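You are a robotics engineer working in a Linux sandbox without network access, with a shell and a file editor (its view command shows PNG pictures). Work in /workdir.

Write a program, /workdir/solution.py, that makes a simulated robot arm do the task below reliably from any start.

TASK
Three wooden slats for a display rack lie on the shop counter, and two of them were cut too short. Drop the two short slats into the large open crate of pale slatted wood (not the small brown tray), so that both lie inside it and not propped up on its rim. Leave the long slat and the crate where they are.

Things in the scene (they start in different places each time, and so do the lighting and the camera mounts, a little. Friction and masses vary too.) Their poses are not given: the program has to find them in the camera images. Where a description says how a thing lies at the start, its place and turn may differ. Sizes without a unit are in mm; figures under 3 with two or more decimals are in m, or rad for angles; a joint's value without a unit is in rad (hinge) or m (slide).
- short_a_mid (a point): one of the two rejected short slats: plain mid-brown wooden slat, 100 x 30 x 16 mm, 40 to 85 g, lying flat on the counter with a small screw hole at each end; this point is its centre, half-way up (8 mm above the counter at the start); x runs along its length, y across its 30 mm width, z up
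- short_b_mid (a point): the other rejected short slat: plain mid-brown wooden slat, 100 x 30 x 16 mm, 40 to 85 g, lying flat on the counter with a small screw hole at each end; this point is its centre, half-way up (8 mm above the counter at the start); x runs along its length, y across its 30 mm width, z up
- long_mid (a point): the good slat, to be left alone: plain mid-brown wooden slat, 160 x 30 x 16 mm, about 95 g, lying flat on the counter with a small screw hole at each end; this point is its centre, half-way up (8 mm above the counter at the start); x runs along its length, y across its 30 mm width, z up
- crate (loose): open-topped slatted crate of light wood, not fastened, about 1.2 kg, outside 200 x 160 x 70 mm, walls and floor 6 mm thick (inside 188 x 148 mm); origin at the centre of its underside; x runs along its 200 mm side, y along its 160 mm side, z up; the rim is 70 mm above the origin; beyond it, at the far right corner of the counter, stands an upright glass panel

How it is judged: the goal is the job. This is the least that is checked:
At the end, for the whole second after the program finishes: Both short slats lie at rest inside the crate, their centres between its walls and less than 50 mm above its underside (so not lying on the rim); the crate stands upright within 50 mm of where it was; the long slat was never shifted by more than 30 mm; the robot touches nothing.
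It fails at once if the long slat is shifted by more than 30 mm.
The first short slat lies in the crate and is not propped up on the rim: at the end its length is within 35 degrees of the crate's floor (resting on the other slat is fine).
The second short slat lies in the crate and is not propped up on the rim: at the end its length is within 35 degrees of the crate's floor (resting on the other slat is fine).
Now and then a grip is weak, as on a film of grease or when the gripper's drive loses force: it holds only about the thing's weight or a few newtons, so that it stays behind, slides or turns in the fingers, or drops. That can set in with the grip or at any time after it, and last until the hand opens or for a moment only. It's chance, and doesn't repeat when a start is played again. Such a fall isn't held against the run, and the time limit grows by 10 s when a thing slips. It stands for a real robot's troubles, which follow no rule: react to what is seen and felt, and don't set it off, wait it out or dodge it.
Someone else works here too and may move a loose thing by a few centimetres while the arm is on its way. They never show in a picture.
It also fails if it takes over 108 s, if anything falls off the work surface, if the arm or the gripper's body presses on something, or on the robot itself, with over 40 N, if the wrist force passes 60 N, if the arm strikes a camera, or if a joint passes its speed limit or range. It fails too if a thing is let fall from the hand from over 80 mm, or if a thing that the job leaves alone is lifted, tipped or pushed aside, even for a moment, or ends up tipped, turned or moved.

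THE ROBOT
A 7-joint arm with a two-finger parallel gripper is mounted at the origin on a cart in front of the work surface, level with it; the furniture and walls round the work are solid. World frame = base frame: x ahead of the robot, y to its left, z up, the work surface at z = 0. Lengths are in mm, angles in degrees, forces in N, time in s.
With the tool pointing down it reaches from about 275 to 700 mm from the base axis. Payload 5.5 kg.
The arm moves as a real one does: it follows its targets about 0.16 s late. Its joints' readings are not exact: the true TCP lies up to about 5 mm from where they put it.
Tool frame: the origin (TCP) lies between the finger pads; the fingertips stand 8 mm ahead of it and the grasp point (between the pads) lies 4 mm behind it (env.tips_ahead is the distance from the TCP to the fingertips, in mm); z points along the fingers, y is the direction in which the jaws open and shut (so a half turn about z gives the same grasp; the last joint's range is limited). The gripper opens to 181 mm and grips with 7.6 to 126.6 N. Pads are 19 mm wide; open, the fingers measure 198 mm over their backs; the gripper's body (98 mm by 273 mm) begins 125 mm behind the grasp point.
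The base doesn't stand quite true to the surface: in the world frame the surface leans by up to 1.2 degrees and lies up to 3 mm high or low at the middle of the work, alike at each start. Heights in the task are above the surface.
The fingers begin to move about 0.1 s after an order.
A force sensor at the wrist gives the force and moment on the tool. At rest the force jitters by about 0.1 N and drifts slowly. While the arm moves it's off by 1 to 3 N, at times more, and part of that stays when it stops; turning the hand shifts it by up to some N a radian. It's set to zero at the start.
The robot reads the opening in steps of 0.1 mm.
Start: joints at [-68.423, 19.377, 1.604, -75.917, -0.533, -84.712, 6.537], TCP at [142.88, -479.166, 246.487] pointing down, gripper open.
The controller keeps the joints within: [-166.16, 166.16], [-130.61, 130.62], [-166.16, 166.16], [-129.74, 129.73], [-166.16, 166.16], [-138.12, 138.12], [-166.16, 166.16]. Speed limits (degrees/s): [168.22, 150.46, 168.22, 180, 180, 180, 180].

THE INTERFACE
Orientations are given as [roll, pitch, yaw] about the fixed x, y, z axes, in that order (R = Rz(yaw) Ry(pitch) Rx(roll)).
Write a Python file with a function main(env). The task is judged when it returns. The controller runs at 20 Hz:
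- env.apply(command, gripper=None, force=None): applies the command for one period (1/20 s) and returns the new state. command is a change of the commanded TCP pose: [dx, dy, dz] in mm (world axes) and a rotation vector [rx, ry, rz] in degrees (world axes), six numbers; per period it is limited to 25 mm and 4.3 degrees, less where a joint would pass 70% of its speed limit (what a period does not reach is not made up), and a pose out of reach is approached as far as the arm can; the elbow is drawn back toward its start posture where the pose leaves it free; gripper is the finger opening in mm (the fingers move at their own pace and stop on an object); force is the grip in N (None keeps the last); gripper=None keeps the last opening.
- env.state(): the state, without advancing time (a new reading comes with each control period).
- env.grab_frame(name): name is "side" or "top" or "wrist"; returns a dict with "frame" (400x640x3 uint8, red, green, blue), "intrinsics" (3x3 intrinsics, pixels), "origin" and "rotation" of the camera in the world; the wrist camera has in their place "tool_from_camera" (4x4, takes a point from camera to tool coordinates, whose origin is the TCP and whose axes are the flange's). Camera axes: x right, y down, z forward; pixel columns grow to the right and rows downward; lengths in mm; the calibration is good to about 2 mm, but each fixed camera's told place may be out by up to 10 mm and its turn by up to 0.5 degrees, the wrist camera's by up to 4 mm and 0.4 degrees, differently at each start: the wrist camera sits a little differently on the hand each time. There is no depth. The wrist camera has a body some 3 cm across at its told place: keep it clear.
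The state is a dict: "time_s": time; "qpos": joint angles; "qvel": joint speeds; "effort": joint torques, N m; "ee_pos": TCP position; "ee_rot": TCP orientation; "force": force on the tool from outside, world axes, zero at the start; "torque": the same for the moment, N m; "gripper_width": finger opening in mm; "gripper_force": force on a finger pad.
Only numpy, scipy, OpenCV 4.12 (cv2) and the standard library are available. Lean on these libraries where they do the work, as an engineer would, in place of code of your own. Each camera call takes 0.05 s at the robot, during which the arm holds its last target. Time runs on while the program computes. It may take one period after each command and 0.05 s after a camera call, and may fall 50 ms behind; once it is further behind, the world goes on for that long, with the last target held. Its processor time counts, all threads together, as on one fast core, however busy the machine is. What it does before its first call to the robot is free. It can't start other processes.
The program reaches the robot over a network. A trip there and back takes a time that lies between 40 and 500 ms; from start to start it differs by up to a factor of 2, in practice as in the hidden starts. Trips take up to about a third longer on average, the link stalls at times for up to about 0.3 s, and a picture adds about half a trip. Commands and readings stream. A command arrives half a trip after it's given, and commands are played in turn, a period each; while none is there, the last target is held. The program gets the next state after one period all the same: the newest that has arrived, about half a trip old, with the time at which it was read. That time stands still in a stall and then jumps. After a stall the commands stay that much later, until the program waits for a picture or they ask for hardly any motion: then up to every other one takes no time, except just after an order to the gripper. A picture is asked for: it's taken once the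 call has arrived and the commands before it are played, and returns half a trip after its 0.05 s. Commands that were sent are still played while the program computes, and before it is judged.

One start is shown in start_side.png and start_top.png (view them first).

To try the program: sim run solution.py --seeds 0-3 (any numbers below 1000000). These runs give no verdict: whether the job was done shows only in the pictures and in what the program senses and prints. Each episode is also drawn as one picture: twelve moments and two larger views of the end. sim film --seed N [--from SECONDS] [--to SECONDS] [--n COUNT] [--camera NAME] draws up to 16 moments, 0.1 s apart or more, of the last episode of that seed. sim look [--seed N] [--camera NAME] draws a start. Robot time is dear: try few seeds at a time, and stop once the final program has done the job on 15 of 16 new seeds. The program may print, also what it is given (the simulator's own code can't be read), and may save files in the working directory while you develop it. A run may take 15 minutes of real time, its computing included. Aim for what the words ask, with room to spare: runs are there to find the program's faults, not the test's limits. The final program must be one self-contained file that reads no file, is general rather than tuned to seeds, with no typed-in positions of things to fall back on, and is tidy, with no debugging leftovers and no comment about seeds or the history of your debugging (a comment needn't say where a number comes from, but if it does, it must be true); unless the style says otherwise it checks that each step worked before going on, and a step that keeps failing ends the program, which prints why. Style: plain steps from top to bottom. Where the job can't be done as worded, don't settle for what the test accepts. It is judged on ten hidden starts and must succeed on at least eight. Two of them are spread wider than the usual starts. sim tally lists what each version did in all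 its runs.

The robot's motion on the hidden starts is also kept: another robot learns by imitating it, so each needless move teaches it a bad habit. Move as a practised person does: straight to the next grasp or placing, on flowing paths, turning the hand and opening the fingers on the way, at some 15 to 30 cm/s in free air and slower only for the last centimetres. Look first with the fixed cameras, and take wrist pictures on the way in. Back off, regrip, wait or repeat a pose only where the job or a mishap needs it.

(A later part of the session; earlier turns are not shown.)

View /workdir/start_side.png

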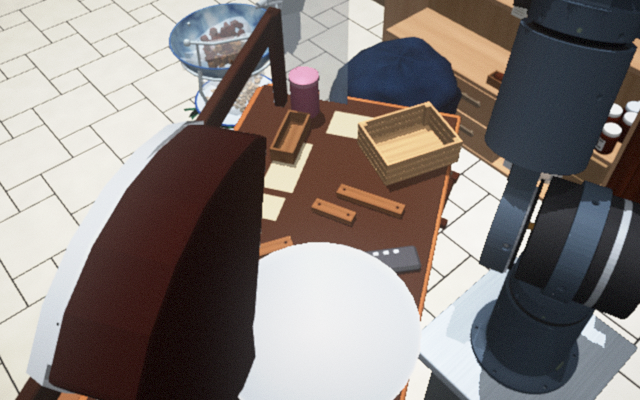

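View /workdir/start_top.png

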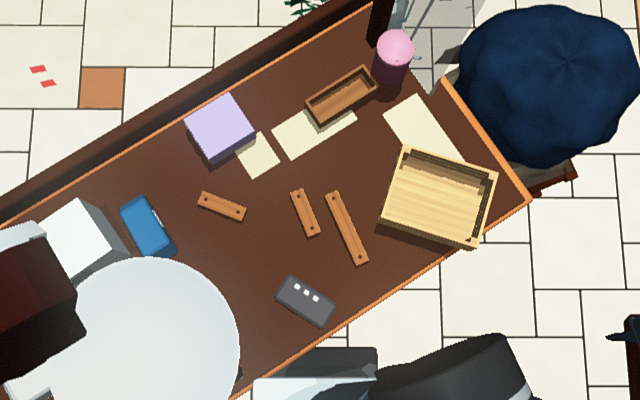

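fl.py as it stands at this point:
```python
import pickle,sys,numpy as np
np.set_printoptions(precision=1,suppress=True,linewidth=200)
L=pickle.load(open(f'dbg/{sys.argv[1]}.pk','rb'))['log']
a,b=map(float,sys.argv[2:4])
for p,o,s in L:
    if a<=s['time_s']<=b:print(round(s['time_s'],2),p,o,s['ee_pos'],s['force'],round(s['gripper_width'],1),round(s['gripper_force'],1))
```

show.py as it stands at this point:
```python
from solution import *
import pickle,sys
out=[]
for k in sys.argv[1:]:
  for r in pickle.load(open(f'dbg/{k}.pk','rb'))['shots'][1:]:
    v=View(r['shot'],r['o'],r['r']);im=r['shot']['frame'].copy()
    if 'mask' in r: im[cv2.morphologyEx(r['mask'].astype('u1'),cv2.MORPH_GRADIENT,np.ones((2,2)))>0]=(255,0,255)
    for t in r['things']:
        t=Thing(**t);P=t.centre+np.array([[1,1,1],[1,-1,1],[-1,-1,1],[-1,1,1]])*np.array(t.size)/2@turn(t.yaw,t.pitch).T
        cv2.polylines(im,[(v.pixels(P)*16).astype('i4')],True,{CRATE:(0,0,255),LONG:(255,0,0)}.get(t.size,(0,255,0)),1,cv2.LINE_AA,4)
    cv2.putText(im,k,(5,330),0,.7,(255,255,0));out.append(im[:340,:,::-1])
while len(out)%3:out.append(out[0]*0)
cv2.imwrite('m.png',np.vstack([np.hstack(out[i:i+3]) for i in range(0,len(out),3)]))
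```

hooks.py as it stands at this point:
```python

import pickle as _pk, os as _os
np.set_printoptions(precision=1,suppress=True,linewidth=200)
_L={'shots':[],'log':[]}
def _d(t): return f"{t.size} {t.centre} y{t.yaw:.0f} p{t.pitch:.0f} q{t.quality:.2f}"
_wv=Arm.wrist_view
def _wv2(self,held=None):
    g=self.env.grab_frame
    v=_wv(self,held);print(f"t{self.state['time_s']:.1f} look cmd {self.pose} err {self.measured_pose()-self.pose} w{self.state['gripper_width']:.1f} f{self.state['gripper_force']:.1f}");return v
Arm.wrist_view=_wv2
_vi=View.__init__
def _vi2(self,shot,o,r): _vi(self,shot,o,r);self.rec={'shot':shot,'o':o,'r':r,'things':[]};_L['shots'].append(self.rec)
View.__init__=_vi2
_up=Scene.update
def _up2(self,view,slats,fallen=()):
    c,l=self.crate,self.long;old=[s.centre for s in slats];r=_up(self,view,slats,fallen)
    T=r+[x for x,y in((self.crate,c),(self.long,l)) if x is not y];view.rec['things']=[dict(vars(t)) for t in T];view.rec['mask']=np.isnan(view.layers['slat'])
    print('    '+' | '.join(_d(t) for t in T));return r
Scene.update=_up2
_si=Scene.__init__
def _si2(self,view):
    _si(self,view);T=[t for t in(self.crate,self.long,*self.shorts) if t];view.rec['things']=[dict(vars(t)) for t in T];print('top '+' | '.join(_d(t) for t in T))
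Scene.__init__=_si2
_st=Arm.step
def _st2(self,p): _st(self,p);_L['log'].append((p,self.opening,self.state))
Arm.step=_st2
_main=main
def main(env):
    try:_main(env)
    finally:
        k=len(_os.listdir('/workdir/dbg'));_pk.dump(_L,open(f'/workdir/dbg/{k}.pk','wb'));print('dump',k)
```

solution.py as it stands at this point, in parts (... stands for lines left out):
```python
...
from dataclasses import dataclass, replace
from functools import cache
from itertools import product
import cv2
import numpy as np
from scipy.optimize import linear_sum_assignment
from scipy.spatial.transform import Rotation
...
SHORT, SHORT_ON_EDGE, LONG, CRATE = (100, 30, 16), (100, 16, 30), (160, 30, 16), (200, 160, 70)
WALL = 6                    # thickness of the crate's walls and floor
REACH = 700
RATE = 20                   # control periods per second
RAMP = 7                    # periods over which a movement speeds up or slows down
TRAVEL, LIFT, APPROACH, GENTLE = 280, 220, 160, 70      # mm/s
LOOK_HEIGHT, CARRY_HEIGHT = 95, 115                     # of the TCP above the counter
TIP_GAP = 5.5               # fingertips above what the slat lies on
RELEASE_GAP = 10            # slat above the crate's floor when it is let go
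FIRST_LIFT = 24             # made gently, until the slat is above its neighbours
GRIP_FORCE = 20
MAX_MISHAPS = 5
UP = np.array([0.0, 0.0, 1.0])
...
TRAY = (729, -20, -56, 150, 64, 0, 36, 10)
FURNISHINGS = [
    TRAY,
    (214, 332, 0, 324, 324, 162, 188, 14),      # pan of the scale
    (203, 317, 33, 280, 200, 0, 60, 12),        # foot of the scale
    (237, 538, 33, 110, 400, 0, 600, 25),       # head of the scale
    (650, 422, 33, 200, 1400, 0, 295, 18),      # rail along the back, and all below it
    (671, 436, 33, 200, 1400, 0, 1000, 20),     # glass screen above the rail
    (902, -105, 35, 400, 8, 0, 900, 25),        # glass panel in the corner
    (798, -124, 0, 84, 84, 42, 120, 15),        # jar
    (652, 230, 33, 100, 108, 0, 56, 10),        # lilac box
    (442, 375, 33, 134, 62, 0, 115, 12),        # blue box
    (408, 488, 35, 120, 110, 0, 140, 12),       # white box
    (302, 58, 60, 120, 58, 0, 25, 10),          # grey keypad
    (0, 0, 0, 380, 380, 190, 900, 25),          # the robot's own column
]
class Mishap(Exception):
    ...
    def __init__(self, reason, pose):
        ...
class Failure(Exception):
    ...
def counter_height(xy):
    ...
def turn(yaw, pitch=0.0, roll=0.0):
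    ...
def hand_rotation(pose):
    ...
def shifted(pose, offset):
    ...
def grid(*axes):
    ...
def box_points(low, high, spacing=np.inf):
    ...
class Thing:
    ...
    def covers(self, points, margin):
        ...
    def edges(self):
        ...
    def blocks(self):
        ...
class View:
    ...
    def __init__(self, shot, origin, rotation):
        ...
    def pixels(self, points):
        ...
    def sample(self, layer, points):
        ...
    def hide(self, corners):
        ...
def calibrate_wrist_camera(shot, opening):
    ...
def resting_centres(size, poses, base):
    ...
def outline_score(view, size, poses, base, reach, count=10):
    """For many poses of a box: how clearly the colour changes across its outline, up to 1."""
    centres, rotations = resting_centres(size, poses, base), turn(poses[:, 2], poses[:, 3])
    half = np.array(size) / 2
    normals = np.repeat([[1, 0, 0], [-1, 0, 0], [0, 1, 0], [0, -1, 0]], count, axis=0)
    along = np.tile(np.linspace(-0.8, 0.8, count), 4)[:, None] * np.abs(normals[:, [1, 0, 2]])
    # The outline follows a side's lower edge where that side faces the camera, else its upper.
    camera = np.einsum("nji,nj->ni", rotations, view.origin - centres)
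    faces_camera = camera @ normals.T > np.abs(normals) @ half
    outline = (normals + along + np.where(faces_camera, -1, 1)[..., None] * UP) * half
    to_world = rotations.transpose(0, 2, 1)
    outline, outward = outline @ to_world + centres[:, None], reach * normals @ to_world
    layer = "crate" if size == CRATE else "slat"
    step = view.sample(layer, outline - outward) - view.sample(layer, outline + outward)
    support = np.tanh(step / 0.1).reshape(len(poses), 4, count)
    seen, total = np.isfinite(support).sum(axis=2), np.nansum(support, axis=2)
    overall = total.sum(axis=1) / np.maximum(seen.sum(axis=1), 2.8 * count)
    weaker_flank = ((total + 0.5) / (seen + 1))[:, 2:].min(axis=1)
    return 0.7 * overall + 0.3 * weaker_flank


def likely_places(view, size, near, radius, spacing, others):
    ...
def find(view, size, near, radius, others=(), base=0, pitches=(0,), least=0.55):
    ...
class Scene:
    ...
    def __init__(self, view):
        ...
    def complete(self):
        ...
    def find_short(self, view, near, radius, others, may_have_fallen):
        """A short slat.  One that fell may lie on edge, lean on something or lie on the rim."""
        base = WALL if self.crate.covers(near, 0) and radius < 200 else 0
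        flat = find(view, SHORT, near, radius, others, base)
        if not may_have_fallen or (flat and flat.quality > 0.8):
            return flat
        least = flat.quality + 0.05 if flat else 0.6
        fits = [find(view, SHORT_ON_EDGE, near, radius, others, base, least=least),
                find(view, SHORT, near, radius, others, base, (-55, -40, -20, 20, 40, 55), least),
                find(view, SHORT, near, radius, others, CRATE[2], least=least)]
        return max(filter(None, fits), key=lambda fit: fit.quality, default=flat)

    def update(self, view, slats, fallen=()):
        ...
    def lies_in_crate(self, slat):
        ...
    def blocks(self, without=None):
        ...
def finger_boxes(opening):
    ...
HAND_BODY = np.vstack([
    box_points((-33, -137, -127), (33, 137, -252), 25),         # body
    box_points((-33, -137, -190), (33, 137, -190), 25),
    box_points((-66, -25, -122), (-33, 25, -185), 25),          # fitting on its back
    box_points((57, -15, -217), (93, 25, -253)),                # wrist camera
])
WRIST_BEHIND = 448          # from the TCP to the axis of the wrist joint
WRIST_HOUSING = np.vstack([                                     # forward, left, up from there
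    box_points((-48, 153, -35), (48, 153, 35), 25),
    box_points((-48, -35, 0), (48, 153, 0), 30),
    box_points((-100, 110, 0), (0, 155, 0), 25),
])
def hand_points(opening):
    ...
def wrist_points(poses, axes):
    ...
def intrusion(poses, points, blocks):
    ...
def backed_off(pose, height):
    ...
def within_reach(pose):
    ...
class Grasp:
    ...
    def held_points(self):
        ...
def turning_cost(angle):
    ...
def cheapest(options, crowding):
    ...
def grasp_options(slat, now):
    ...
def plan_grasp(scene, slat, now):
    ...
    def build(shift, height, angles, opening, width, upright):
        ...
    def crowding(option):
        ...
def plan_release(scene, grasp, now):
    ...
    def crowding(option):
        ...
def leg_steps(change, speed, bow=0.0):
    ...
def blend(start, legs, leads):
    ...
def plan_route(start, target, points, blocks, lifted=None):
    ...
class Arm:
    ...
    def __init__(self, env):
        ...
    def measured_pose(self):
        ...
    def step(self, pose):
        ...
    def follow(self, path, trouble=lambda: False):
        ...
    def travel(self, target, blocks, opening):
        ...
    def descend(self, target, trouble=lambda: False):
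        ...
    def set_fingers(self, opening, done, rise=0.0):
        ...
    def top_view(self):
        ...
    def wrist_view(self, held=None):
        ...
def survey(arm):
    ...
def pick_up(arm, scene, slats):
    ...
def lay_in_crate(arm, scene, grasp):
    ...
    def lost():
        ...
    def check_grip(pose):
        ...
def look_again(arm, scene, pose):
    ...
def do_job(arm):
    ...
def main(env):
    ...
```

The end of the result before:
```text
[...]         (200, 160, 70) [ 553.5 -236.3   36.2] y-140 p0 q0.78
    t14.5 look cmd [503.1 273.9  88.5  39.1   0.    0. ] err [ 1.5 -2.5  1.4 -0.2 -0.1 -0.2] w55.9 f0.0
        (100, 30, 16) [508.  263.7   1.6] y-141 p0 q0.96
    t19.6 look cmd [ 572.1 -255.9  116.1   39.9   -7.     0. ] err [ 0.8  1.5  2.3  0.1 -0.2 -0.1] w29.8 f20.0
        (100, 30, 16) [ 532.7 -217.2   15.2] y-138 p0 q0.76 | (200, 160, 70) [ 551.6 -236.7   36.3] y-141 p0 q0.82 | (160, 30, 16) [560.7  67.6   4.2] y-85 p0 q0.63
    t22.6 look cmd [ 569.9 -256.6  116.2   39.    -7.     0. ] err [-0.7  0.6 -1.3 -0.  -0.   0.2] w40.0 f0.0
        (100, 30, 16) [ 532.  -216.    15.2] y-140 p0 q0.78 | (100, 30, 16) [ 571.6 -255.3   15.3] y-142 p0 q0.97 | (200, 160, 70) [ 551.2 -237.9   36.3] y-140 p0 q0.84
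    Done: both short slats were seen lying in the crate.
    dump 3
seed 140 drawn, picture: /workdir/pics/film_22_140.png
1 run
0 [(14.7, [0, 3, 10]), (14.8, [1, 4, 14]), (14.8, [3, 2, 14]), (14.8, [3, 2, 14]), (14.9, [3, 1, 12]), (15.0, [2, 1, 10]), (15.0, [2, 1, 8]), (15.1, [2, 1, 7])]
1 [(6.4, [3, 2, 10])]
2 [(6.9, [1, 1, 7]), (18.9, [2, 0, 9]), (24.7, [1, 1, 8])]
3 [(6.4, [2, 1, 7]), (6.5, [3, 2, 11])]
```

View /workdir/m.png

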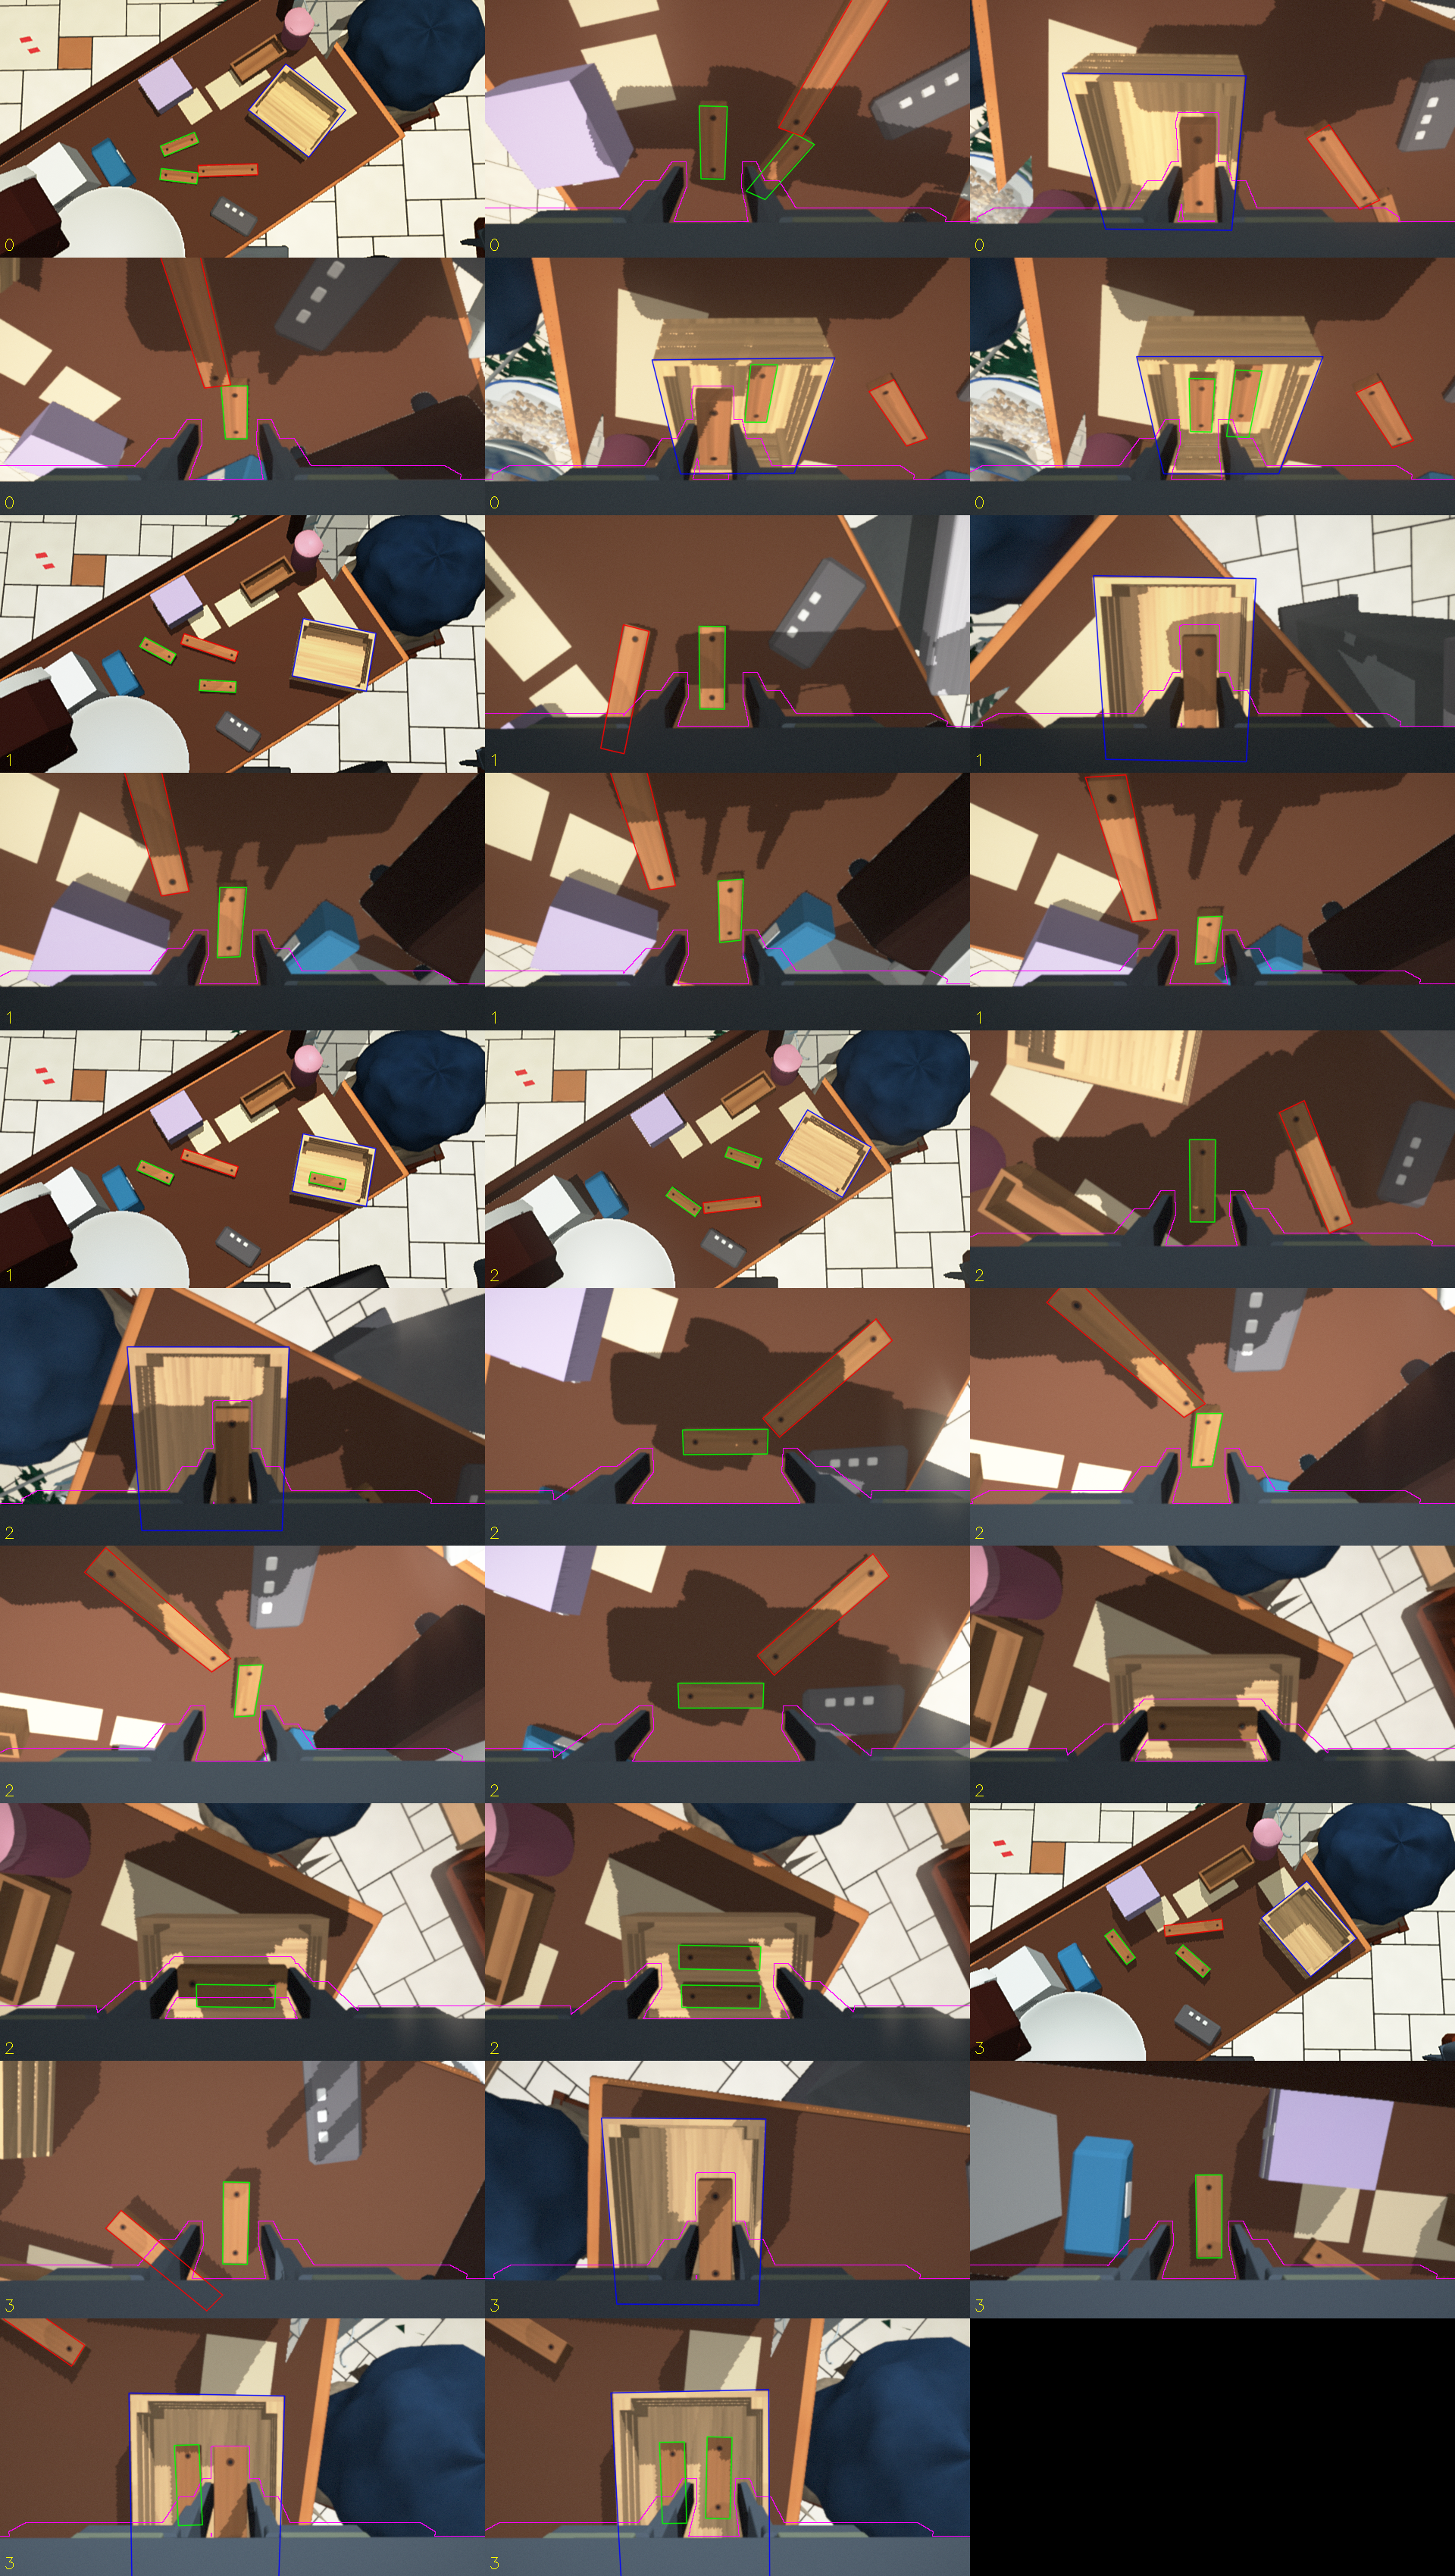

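```bash
cd /workdir; python3 fl.py 1 14.7 16.0 | cut -c1-150; python3 fl.py 2 17.9 19.1; sim film --seed 131 --from 14.9 --to 16.0 --n 8 --camera wrist
```

```text
14.7 [ 518.   283.3   12.5 -117.8   28.    -9. ] 0 [517.9 279.   18.3] [ 0.1  0.3 -0.3] 46.0 0.0
14.76 [ 518.   283.3   12.7 -117.8   28.    -9. ] 0 [517.7 280.7  15.6] [-0.2  0.1 -0.3] 46.0 0.0
14.81 [ 518.   283.3   12.9 -117.8   28.    -9. ] 0 [517.6 281.8  13.8] [-0.2  0.8 -0.5] 46.0 0.0
14.86 [ 518.   283.3   13.1 -117.8   28.    -9. ] 0 [517.4 282.4  12.7] [-0.2  0.5 -0.3] 46.0 0.0
14.92 [ 518.   283.3   13.3 -117.8   28.    -9. ] 0 [517.2 283.1  12.2] [-0.1  0.  -0.8] 44.4 0.0
14.96 [ 518.   283.3   13.5 -117.8   28.    -9. ] 0 [517.1 283.5  12.2] [-0.2 -0.2  0. ] 38.5 0.0
15.0 [ 518.   283.3   13.7 -117.8   28.    -9. ] 0 [516.9 283.9  12.3] [-0.5 -0.2 -0.4] 30.9 0.0
15.07 [ 518.   283.3   13.9 -117.8   28.    -9. ] 0 [516.7 284.5  12.3] [-0.5  0.1 -0.7] 29.4 19.7
15.12 [ 518.   283.3   14.  -117.8   28.    -9. ] 0 [516.6 284.9  12.4] [ 0.   0.2 -0.6] 29.4 19.7
15.16 [ 518.   283.3   14.6 -117.8   28.    -9. ] 0 [516.4 285.2  12.4] [-0.2  0.1 -0.6] 29.4 19.7
15.2 [ 518.   283.3   16.  -117.8   28.    -9. ] 0 [516.3 285.4  12.4] [-0.2  0.2 -0.7] 29.4 19.7
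15.26 [ 518.   283.3   18.2 -117.8   28.    -9. ] 0 [516.4 285.   12.4] [-0.3  0.4  1.1] 29.5 7.1
15.3 [ 518.   283.3   21.3 -117.8   28.    -9. ] 0 [516.5 284.3  12.3] [-0.3  0.6  1.1] 29.7 6.3
15.36 [ 518.   283.3   24.8 -117.8   28.    -9. ] 0 [516.7 283.4  12.2] [0.1 0.4 1. ] 29.8 6.2
15.42 [ 518.   283.1   28.6 -117.8   28.    -9. ] 0 [516.3 282.9  12.1] [0.1 0.2 1.1] 29.8 6.2
15.46 [ 517.8  282.3   33.1 -117.8   28.    -9. ] 0 [515.8 282.7  12.1] [0.2 0.  0.9] 29.8 6.2
15.5 [ 517.5  280.4   38.8 -117.8   28.    -9. ] 0 [515.4 282.5  12. ] [-0.1 -0.   0.5] 29.8 6.1
15.56 [ 517.   277.3   45.8 -117.8   28.    -9. ] 0 [515.2 282.6  12.4] [-0.   0.   0.1] 29.8 6.1
15.61 [ 516.3  272.6   54.  -117.8   28.    -9. ] 0 [515.2 282.8  13.2] [-0.2 -0.2 -0.8] 29.7 6.1
15.66 [ 515.4  265.5   62.9 -117.7   28.    -9. ] 0 [515.3 283.1  15. ] [-0.4  0.  -1. ] 29.5 6.1
15.71 [ 514.3  255.3   72.  -117.5   28.    -9. ] 0 [515.7 283.5  17.9] [-0.3  0.1 -0.5] 17.8 0.0
15.76 [ 513.5  247.7   78.9 -117.4   28.    -9. ] 0 [516.1 284.1  21.7] [-0.5  0.1 -0.6] 6.3 0.0
15.81 [ 513.   243.1   83.  -117.3   28.    -9. ] 0 [516.5 284.1  26.2] [-0.3  0.3 -1.3] 2.2 0.0
15.86 [ 512.8  241.5   84.4 -117.3   28.    -9. ] 0 [516.6 283.2  31.1] [-0.4 -0.1 -0.9] 0.7 0.0
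15.91 [ 512.7  241.4   84.8 -117.3   28.    -9. ] 0 [516.4 281.8  36.6] [ 0.  -0.1 -1.1] 0.5 0.0
15.97 [ 512.3  240.7   86.7 -117.4   28.    -9. ] 56 [515.1 279.6  44.3] [-0.2  1.2 -0.8] 0.5 0.0
17.92 [ 420.1  154.3   16.3 -126.9   35.    -9. ] 0 [419.3 152.6  17.7] [-0.3  0.2 -0.6] 46.0 0.0
17.97 [ 420.1  154.3   16.5 -126.9   35.    -9. ] 0 [419.4 153.4  16.5] [ 0.   0.4 -0.4] 46.0 0.0
18.02 [ 420.1  154.3   16.7 -126.9   35.    -9. ] 0 [419.5 153.8  15.8] [-0.  -0.1 -0.2] 46.0 0.0
18.07 [ 420.1  154.3   16.9 -126.9   35.    -9. ] 0 [419.7 154.1  15.6] [-0.1 -0.4 -0. ] 42.4 0.0
18.11 [ 420.1  154.3   17.1 -126.9   35.    -9. ] 0 [419.7 154.3  15.6] [ 0.8 -0.7 -0.1] 35.7 0.5
18.16 [ 420.1  154.3   17.3 -126.9   35.    -9. ] 0 [419.7 154.7  15.7] [ 0.2 -0.5 -0.3] 29.8 19.5
18.22 [ 420.1  154.3   17.4 -126.9   35.    -9. ] 0 [419.5 155.   15.7] [-0.3 -0.2 -0.3] 29.7 19.4
18.27 [ 420.1  154.3   18.  -126.9   35.    -9. ] 0 [419.4 155.3  15.7] [-0.1 -0.4 -0.4] 29.7 19.4
18.32 [ 420.1  154.3   19.4 -126.9   35.    -9. ] 0 [419.3 155.6  15.7] [-0.3 -0.3 -0.4] 29.7 19.4
18.35 [ 420.1  154.3   21.6 -126.9   35.    -9. ] 0 [419.3 155.8  15.7] [-0.1 -0.5  2.2] 29.4 11.9
18.41 [ 420.1  154.3   24.6 -126.9   35.    -9. ] 0 [419.2 155.9  15.7] [-0.1  0.3  1.4] 29.8 7.3
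18.46 [ 420.1  154.3   28.1 -126.9   35.    -9. ] 0 [419.1 155.5  15.6] [-0.3  0.4  1.6] 29.8 7.0
18.52 [ 420.   154.1   31.9 -126.9   35.    -9. ] 0 [419.  154.8  15.4] [-0.4  0.5  1.4] 29.8 6.9
18.55 [ 419.6  153.1   36.4 -126.9   35.    -9. ] 0 [418.9 154.5  15.4] [ 0.3 -0.4  0.9] 29.8 6.9
18.62 [ 418.7  150.8   42.  -126.9   35.    -9. ] 0 [418.4 154.5  15.6] [-0.  -0.1  1. ] 29.8 6.9
18.67 [ 417.2  147.    49.1 -126.9   35.    -9. ] 0 [418.2 154.6  15.9] [-0.1 -0.4  0.6] 29.8 6.9
18.72 [ 415.3  141.3   57.2 -126.9   35.    -9. ] 0 [418.1 154.8  16.5] [-0.4 -0.6  0.4] 29.7 6.9
18.76 [ 413.6  133.2   66.1 -126.9   35.    -9. ] 0 [418.1 155.2  17.4] [0.  0.2 0.2] 29.7 6.9
18.8 [ 412.6  122.    75.3 -126.8   35.    -9. ] 0 [417.6 155.4  18.5] [ 0.1 -0.2 -0.1] 29.5 6.9
18.87 [ 412.6  107.3   84.5 -126.7   35.    -9. ] 0 [417.3 155.4  21.4] [1.8 0.2 9.2] 18.1 5.1
18.92 [ 412.6   96.4   91.3 -126.6   35.    -9. ] 0 [417.9 155.   24.5] [-0.4 -0.1 -0.2] 6.3 0.0
18.97 [ 412.6   89.8   95.5 -126.6   35.    -9. ] 0 [418.5 154.5  28.2] [ 0.2 -0.1  0.1] 2.2 0.0
19.0 [ 412.6   87.6   96.9 -126.5   35.    -9. ] 0 [418.6 154.2  30.9] [0.1 0.5 0. ] 1.1 0.0
19.04 [ 412.2   87.7   97.1 -126.6   35.    -9. ] 56 [418.4 153.5  34.8] [0.3 0.6 0.1] 0.5 0.0
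picture: /workdir/pics/part_3_131.png
```

View /workdir/pics/part_3_131.png

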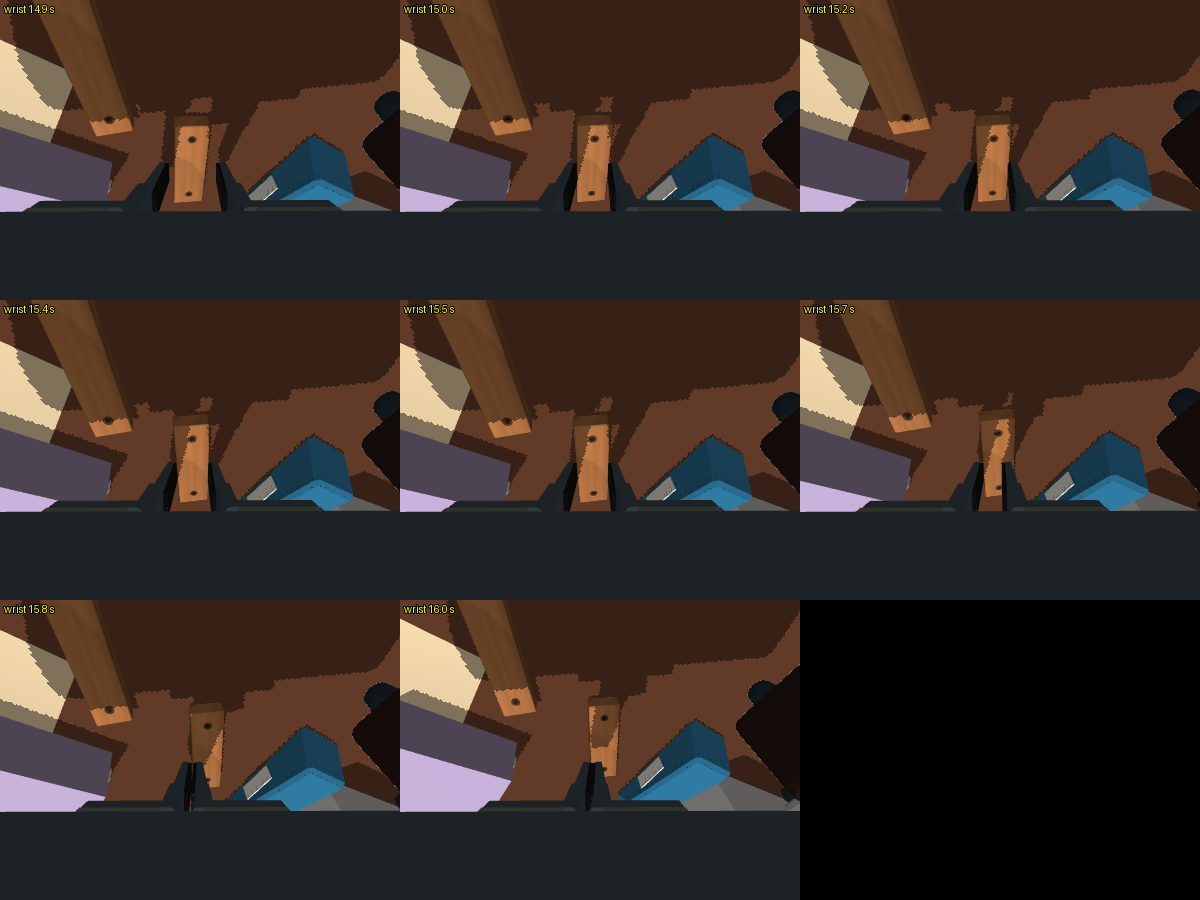

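```bash
cd /workdir; python3 - <<'E'
s=open('solution.py').read()
def rep(a,b,n=1):
    global s
    assert s.count(a)==n,(a,s.count(a));s=s.replace(a,b)
rep("""    overall = total.sum(axis=1) / np.maximum(seen.sum(axis=1), 2.8 * count)
""","""    # About three sides must show; of the crate, which the hand largely hides, a part of each.
    shown = np.minimum(seen / (count * (0.3 if size == CRATE else 1)), 1)
    overall = (shown * total / np.maximum(seen, 1)).sum(axis=1) / np.maximum(shown.sum(axis=1), 2.8)
""")
rep("np.linspace(-0.8, 0.8, count)","np.linspace(-0.85, 0.85, count)")
rep("flat.quality + 0.05","flat.quality + 0.08")
open('solution.py','w').write(s)
E
cat > re.py.txt <<'E'
E
cat > redo.py <<'E'
from solution import *
import pickle,sys
np.set_printoptions(precision=1,suppress=True,linewidth=200)
for k in sys.argv[1:]:
  sh=pickle.load(open(f'dbg/{k}.pk','rb'))['shots'];c=[Thing(**t) for t in sh[1]['things']][0]
  for r in sh[2:]:
    if 'mask' not in r:continue
    v=View(r['shot'],r['o'],r['r'])
    for l in v.layers.values():l[r['mask']]=np.nan
    f=find(v,CRATE,c.centre,70,least=-1);print(k,(f.centre-c.centre)[:2],round((f.yaw-c.yaw+90)%180-90),round(f.quality,2))
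E
rm re.py.txt; python3 redo.py 0 1 2 3; cat solution.py hooks.py > dev.py; sim run dev.py --seeds 131;  python3 fl.py 4 14.7 16.0 | cut -c1-150
```

```text
0 [-54.7  45.6] 35 0.34
0 [  3.5 -16.1] -1 0.97
0 [25.  63.2] -83 0.36
0 [  3.1 -12.8] 0 0.97
0 [  1.2 -14.9] -1 0.96
1 [24.4 44.5] -11 0.17
1 [1.4 2.8] 0 0.97
1 [-80.4 -10.4] -86 0.15
1 [-80.4 -10.4] -86 0.15
1 [-80.4 -10.4] -86 0.15
2 [-3.2 -0.4] -4 0.8
2 [-5.5 -4.7] 0 0.91
2 [-57.   15.9] 58 0.19
2 [ 6. 54.] 88 0.21
2 [-48.9  41.6] 4 0.25
2 [  9.6 -40.4] 86 0.15
2 [-5.  -4.1] 1 0.78
2 [-5.4 -2.5] 1 0.79
2 [-6.9 -2.6] 0 0.8
3 [21.4 -6.3] 11 0.53
3 [ -3.6 -35.9] 88 0.59
3 [-80.4 -10.4] -46 0.15
3 [-1.6 -7.6] -1 0.97
3 [-0.4 -7. ] 0 0.97
seed 131: stopped at 35.08 s: the force at the wrist passed 60 N (35.08 s, 4.01 s of it while the program computed)
  peaks (forces smoothed over 0.04 s; joint_speed as a share of its limit): {'wrist_N': 61.92, 'joint_speed': 0.31}
  printed:
    top (200, 160, 70) [ 505.  -200.6   36.2] y-101 p0 q0.99 | (160, 30, 16) [527.5 138.4   3.4] y-107 p0 q0.96 | (100, 30, 16) [515.9 282.7   1.2] y-117 p0 q0.96 | (100, 30, 16) [419.2 112.2   5.1] y-92 p0 q0.96
    t4.5 look cmd [419.2 112.2  92.1 -91.7   0.    0. ] err [-0.6 -2.2  1.  -0.1 -0.1  0. ] w55.9 f0.0
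        (100, 30, 16) [424.5 110.3   5.1] y-92 p0 q0.92 | (160, 30, 16) [532.3 136.5   3.4] y-105 p0 q0.78
    t8.7 look cmd [ 478.5 -195.6  116.5 -100.6    0.     0. ] err [0.9 2.2 1.7 0.1 0.1 0.2] w29.8 f20.0
        (200, 160, 70) [ 506.6 -196.8   36.1] y-101 p0 q0.97
    t13.2 look cmd [ 514.1  250.5   88.2 -117.1   21.    -9. ] err [ 0.3 -0.4  0.9  0.  -0.   0. ] w46.0 f0.0
        (100, 30, 16) [518.4 283.7   1.1] y-117 p0 q0.84 | (160, 30, 16) [529.  138.    3.4] y-107 p0 q0.81
    t18.1 look cmd [ 485.  -226.5  116.4 -100.6   28.    -9. ] err [ 0.6  0.6  2.7  0.1 -0.2  0.1] w29.4 f19.7
        (200, 160, 70) [ 506.1 -198.    36.2] y-101 p0 q0.87
    t20.9 look cmd [ 484.3 -227.6  116.4 -101.    28.    -9. ] err [-0.2  0.3  0.7  0.  -0.1  0. ] w40.0 f0.0
        (100, 30, 16) [ 476.4 -247.5   80.3] y-102 p0 q0.63 | (100, 30, 16) [ 479.4 -186.    15.3] y-97 p0 q0.79 | (200, 160, 70) [ 506.1 -198.    36.2] y-102 p0 q0.88
    t23.3 look cmd [ 476.4 -247.5  133.2 -101.7    0.     0. ] err [ 0.1 -1.  -0.4 -0.1  0.  -0.1] w55.9 f0.0
        (100, 30, 16) [ 477.2 -196.4   15.5] y-101 p0 q0.94 | (200, 160, 70) [ 502.2 -203.3   36.3] y-101 p0 q0.97
    23.3 s: the slat is not where it was; looking again
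    top (200, 160, 70) [ 505.  -199.2   36.2] y-101 p0 q0.99 | (160, 30, 16) [527.1 138.4   3.4] y-107 p0 q0.96 | (100, 30, 16) [ 472.1 -183.9   79.4] y-101 p0 q0.96 | (100, 16, 30) [431.8 424.9   6.9] y-147 p0 q0.77
    t29.4 look cmd [ 472.1 -183.9  131.2 -100.8    0.     0. ] err [ 0.2  1.8  0.7  0.1  0.1 -0. ] w43.9 f0.0
        (100, 30, 16) [ 482.  -198.2   36.8] y-100 p26 q0.92 | (200, 160, 70) [ 508.9 -198.6   36.1] y-101 p0 q0.97
    t33.6 look cmd [ 486.4 -172.3  116.3 -100.7  -12.3    0. ] err [ 1.1 -0.3  2.6 -0.1  0.1  0.2] w28.5 f14.4
        (200, 160, 70) [ 500.1 -202.2   36.3] y-101 p0 q0.98
    dump 4
seed 131 drawn, picture: /workdir/pics/film_23_131.png
1 run
14.73 [ 518.4  283.7   12.9 -117.5   28.    -9. ] 0 [517.9 282.2  13.8] [-0.2  0.1 -0.6] 46.0 0.0
14.78 [ 518.4  283.7   13.1 -117.5   28.    -9. ] 0 [517.8 282.9  12.7] [-0.3  0.3 -0.5] 46.0 0.0
14.83 [ 518.4  283.7   13.3 -117.5   28.    -9. ] 0 [517.6 283.5  12.2] [-0.1  0.3 -0.5] 45.1 0.0
14.89 [ 518.4  283.7   13.5 -117.5   28.    -9. ] 0 [517.4 284.   12.2] [ 0.   0.3 -0. ] 37.2 0.0
14.94 [ 518.4  283.7   13.7 -117.5   28.    -9. ] 0 [517.3 284.5  12.2] [-0.2 -0.1 -0.6] 29.5 19.9
14.98 [ 518.4  283.7   13.8 -117.5   28.    -9. ] 0 [517.1 284.8  12.3] [-0.2  0.1 -0.6] 29.4 19.7
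15.02 [ 518.4  283.7   14.4 -117.5   28.    -9. ] 0 [517.  285.1  12.3] [-0.2  0.1 -0.7] 29.4 19.7
15.08 [ 518.4  283.7   15.8 -117.5   28.    -9. ] 0 [516.8 285.6  12.4] [-0.3  0.2 -0.8] 29.4 19.7
15.13 [ 518.4  283.7   18.1 -117.5   28.    -9. ] 0 [516.7 285.8  12.4] [-0.2  0.5 -0.7] 29.4 19.7
15.19 [ 518.4  283.7   21.1 -117.5   28.    -9. ] 0 [516.8 285.2  12.3] [-0.3  0.1 -0.6] 29.4 19.7
15.23 [ 518.4  283.7   24.7 -117.5   28.    -9. ] 0 [517.  284.5  12.2] [-0.2 -0.1  0.5] 29.4 19.8
15.28 [ 518.4  283.5   28.5 -117.5   28.    -9. ] 0 [517.2 283.9  12.2] [-0.2  1.3  4.2] 29.4 19.9
15.32 [ 518.2  282.7   33.1 -117.5   28.    -9. ] 0 [517.  283.6  12.2] [1.5 1.2 5.8] 29.4 20.0
15.39 [ 518.   280.8   38.8 -117.5   28.    -9. ] 0 [516.4 283.3  12.1] [2.2 1.2 9.3] 29.4 20.3
15.44 [ 517.5  277.7   45.8 -117.5   28.    -9. ] 0 [515.8 283.3  12.2] [1.1 0.2 4.2] 29.4 20.0
15.48 [ 516.8  273.    54.  -117.5   28.    -9. ] 0 [515.  283.3  12.4] [-0.1 -0.1 -1.4] 29.4 19.7
15.54 [ 515.9  265.9   62.9 -117.4   28.    -9. ] 0 [514.  283.6  13.9] [-0.6  0.1 -1.7] 29.4 19.7
15.57 [ 514.8  255.7   72.  -117.2   28.    -9. ] 0 [514.  283.8  15.7] [-0.7  0.2 -1.6] 29.4 19.7
15.64 [ 513.5  242.    81.2 -116.9   28.    -9. ] 0 [515.1 284.5  21. ] [-0.2  0.4 -0.7] 29.4 19.7
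15.68 [ 512.1  225.6   90.2 -116.5   28.    -9. ] 0 [515.9 284.2  24.9] [-0.3  0.5 -0.7] 29.4 19.7
15.73 [ 510.7  208.1   98.  -116.    28.    -9. ] 0 [516.4 283.4  30.1] [ 0.2  0.8 -0.5] 29.4 19.7
15.78 [ 509.4  191.1  103.9 -115.5   28.    -9. ] 0 [516.4 282.2  35. ] [ 0.4  0.  -1.2] 29.4 19.7
15.83 [ 508.3  175.4  107.5 -115.    28.    -9. ] 0 [515.5 280.3  42.7] [-0.5  0.8 -1.6] 29.4 19.7
15.89 [ 507.4  160.7  109.3 -114.5   28.    -9. ] 0 [514.1 276.6  51.7] [-1.   1.2 -1.5] 29.4 19.7
15.94 [ 506.6  146.7  109.8 -114.    28.    -9. ] 0 [513.  270.9  60.1] [-0.7  2.  -1.3] 29.4 19.7
15.99 [ 505.8  132.9  110.1 -113.5   28.    -9. ] 0 [511.9 262.2  69.1] [-0.2  2.3  0. ] 29.4 19.7
```

```bash
cd /workdir; python3 show.py 4; python3 fl.py 4 18.5 20.3
```

View /workdir/m.png

```text
18.52 [ 482.3 -212.7   89.6 -101.    28.    -9. ] 0 [ 485.  -226.8  116.9] [ 0.  -0.1 -0.5] 29.4 19.7
18.57 [ 481.9 -209.6   84.1 -101.    28.    -9. ] 0 [ 485.  -226.9  116.9] [ 0.1 -0.1 -0.6] 29.4 19.7
18.62 [ 481.5 -207.1   79.6 -101.    28.    -9. ] 0 [ 485.1 -226.9  116.9] [-0.7  0.4 -0.1] 29.4 19.7
18.67 [ 481.2 -205.    75.9 -101.    28.    -9. ] 0 [ 486.  -227.2  115.7] [ 0.5 -0.9  1.3] 29.4 19.7
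18.71 [ 481.  -203.2   72.6 -101.    28.    -9. ] 0 [ 486.5 -226.6  112.7] [ 1.2 -0.6  1.3] 29.4 19.7
18.76 [ 480.8 -201.5   69.5 -101.    28.    -9. ] 0 [ 485.6 -224.7  107.4] [ 0.4  0.1 -0.7] 29.4 19.7
18.8 [ 480.5 -199.8   66.4 -101.    28.    -9. ] 0 [ 484.1 -222.4  102.4] [-0.7 -0.1 -0.6] 29.4 19.7
18.85 [ 480.3 -198.    63.3 -101.    28.    -9. ] 0 [ 482.6 -219.6   96.4] [-0.7 -1.2 -0.9] 29.4 19.7
18.9 [ 480.1 -196.4   60.3 -101.    28.    -9. ] 0 [ 481.9 -216.6   90.8] [ 0.4 -0.3 -1.3] 29.4 19.7
18.96 [ 479.9 -194.9   57.7 -101.    28.    -9. ] 0 [ 481.1 -213.4   84.9] [-0.1 -0.1 -0.7] 29.4 19.7
19.0 [ 479.7 -193.8   55.7 -101.    28.    -9. ] 0 [ 480.7 -211.2   81.1] [ 0.4 -0.  -1.1] 29.4 19.7
19.04 [ 479.6 -193.2   54.6 -101.    28.    -9. ] 0 [ 480.6 -209.    77.8] [ 0.5 -0.3 -1. ] 29.4 19.7
19.11 [ 479.6 -192.9   54.1 -101.    28.    -9. ] 0 [ 480.4 -205.9   73.2] [-0.   0.  -0.8] 29.4 19.7
19.14 [ 479.6 -192.9   53.9 -101.    28.    -9. ] 0 [ 480.3 -204.5   71.2] [-0.2 -0.3 -0.7] 29.4 19.7
19.21 [ 479.6 -192.9   53.9 -101.    28.    -9. ] 40 [ 480.3 -201.9   67.4] [-0.   0.1 -0.7] 29.4 19.7
19.27 [ 479.6 -192.9   53.9 -101.    28.    -9. ] 40 [ 480.2 -199.7   64.2] [-0.2 -0.1 -0.6] 29.4 19.7
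19.31 [ 479.6 -192.9   53.9 -101.    28.    -9. ] 40 [ 480.1 -198.1   61.9] [-0.2 -0.1 -1.2] 29.4 19.7
19.37 [ 479.6 -192.9   53.9 -101.    28.    -9. ] 40 [ 479.9 -196.2   59.1] [ 0.1  0.4 -1. ] 29.4 19.7
19.41 [ 479.6 -192.9   53.9 -101.    28.    -9. ] 40 [ 479.7 -195.    57.5] [ 0.4  0.3 -1.2] 29.4 19.7
19.46 [ 479.6 -192.9   53.9 -101.    28.    -9. ] 40 [ 479.5 -194.2   56.1] [-0.   0.3 -1.1] 29.4 19.7
19.5 [ 479.6 -192.9   53.9 -101.    28.    -9. ] 40 [ 479.4 -193.8   55.4] [-0.1 -0.  -1. ] 29.4 19.7
19.56 [ 479.6 -192.9   53.9 -101.    28.    -9. ] 40 [ 479.3 -193.7   54.7] [-0.3  0.2 -0.4] 30.1 0.0
19.62 [ 479.6 -192.9   53.9 -101.    28.    -9. ] 40 [ 479.3 -193.6   54.4] [-0.1  0.1 -0.3] 36.4 0.0
19.67 [ 479.6 -193.    54.3 -101.    28.    -9. ] 40 [ 479.3 -193.6   54.4] [-0.2  0.  -0.3] 38.8 0.0
19.71 [ 479.7 -193.8   55.7 -101.    28.    -9. ] 40 [ 479.3 -193.6   54.5] [-0.3 -0.1 -0.2] 39.4 0.0
19.76 [ 480.  -195.7   59.1 -101.    28.    -9. ] 40 [ 479.2 -193.6   54.5] [-0.5 -0.4 -0.1] 39.9 0.0
19.81 [ 480.4 -198.8   64.6 -101.    28.    -9. ] 40 [ 479.4 -193.1   54.6] [-0.2 -0.4 -0.2] 39.9 0.0
19.86 [ 481.  -203.    72.1 -101.    28.    -9. ] 40 [ 479.9 -192.3   54.7] [-0.  -0.2 -0.3] 40.0 0.0
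19.92 [ 481.6 -207.7   80.7 -101.    28.    -9. ] 40 [ 480.5 -191.3   54.8] [-0.2 -0.  -0. ] 40.0 0.0
19.96 [ 482.3 -212.7   89.6 -101.    28.    -9. ] 40 [ 480.8 -190.9   54.9] [0.3 0.5 0. ] 40.0 0.0
20.01 [ 482.9 -217.5   98.2 -101.    28.    -9. ] 40 [ 480.7 -191.2   54.8] [ 0.1  0.1 -0.2] 40.0 0.0
20.06 [ 483.5 -221.6  105.7 -101.    28.    -9. ] 40 [ 480.5 -191.9   54.8] [ 0.1  0.4 -0.1] 40.0 0.0
20.11 [ 483.9 -224.8  111.3 -101.    28.    -9. ] 40 [ 479.9 -192.6   55.1] [ 1.  -0.3 -1.2] 40.0 0.0
20.17 [ 484.1 -226.6  114.6 -101.    28.    -9. ] 40 [ 477.4 -193.1   57.8] [-1.3  0.8 -2.4] 40.0 0.0
20.22 [ 484.2 -227.4  116.1 -101.    28.    -9. ] 40 [ 477.  -195.6   62.8] [-1.1  0.8 -1.8] 40.0 0.0
20.26 [ 484.3 -227.6  116.4 -101.    28.    -9. ] 40 [ 478.  -199.    68.2] [ 0.   0.1 -1.6] 40.0 0.0
```

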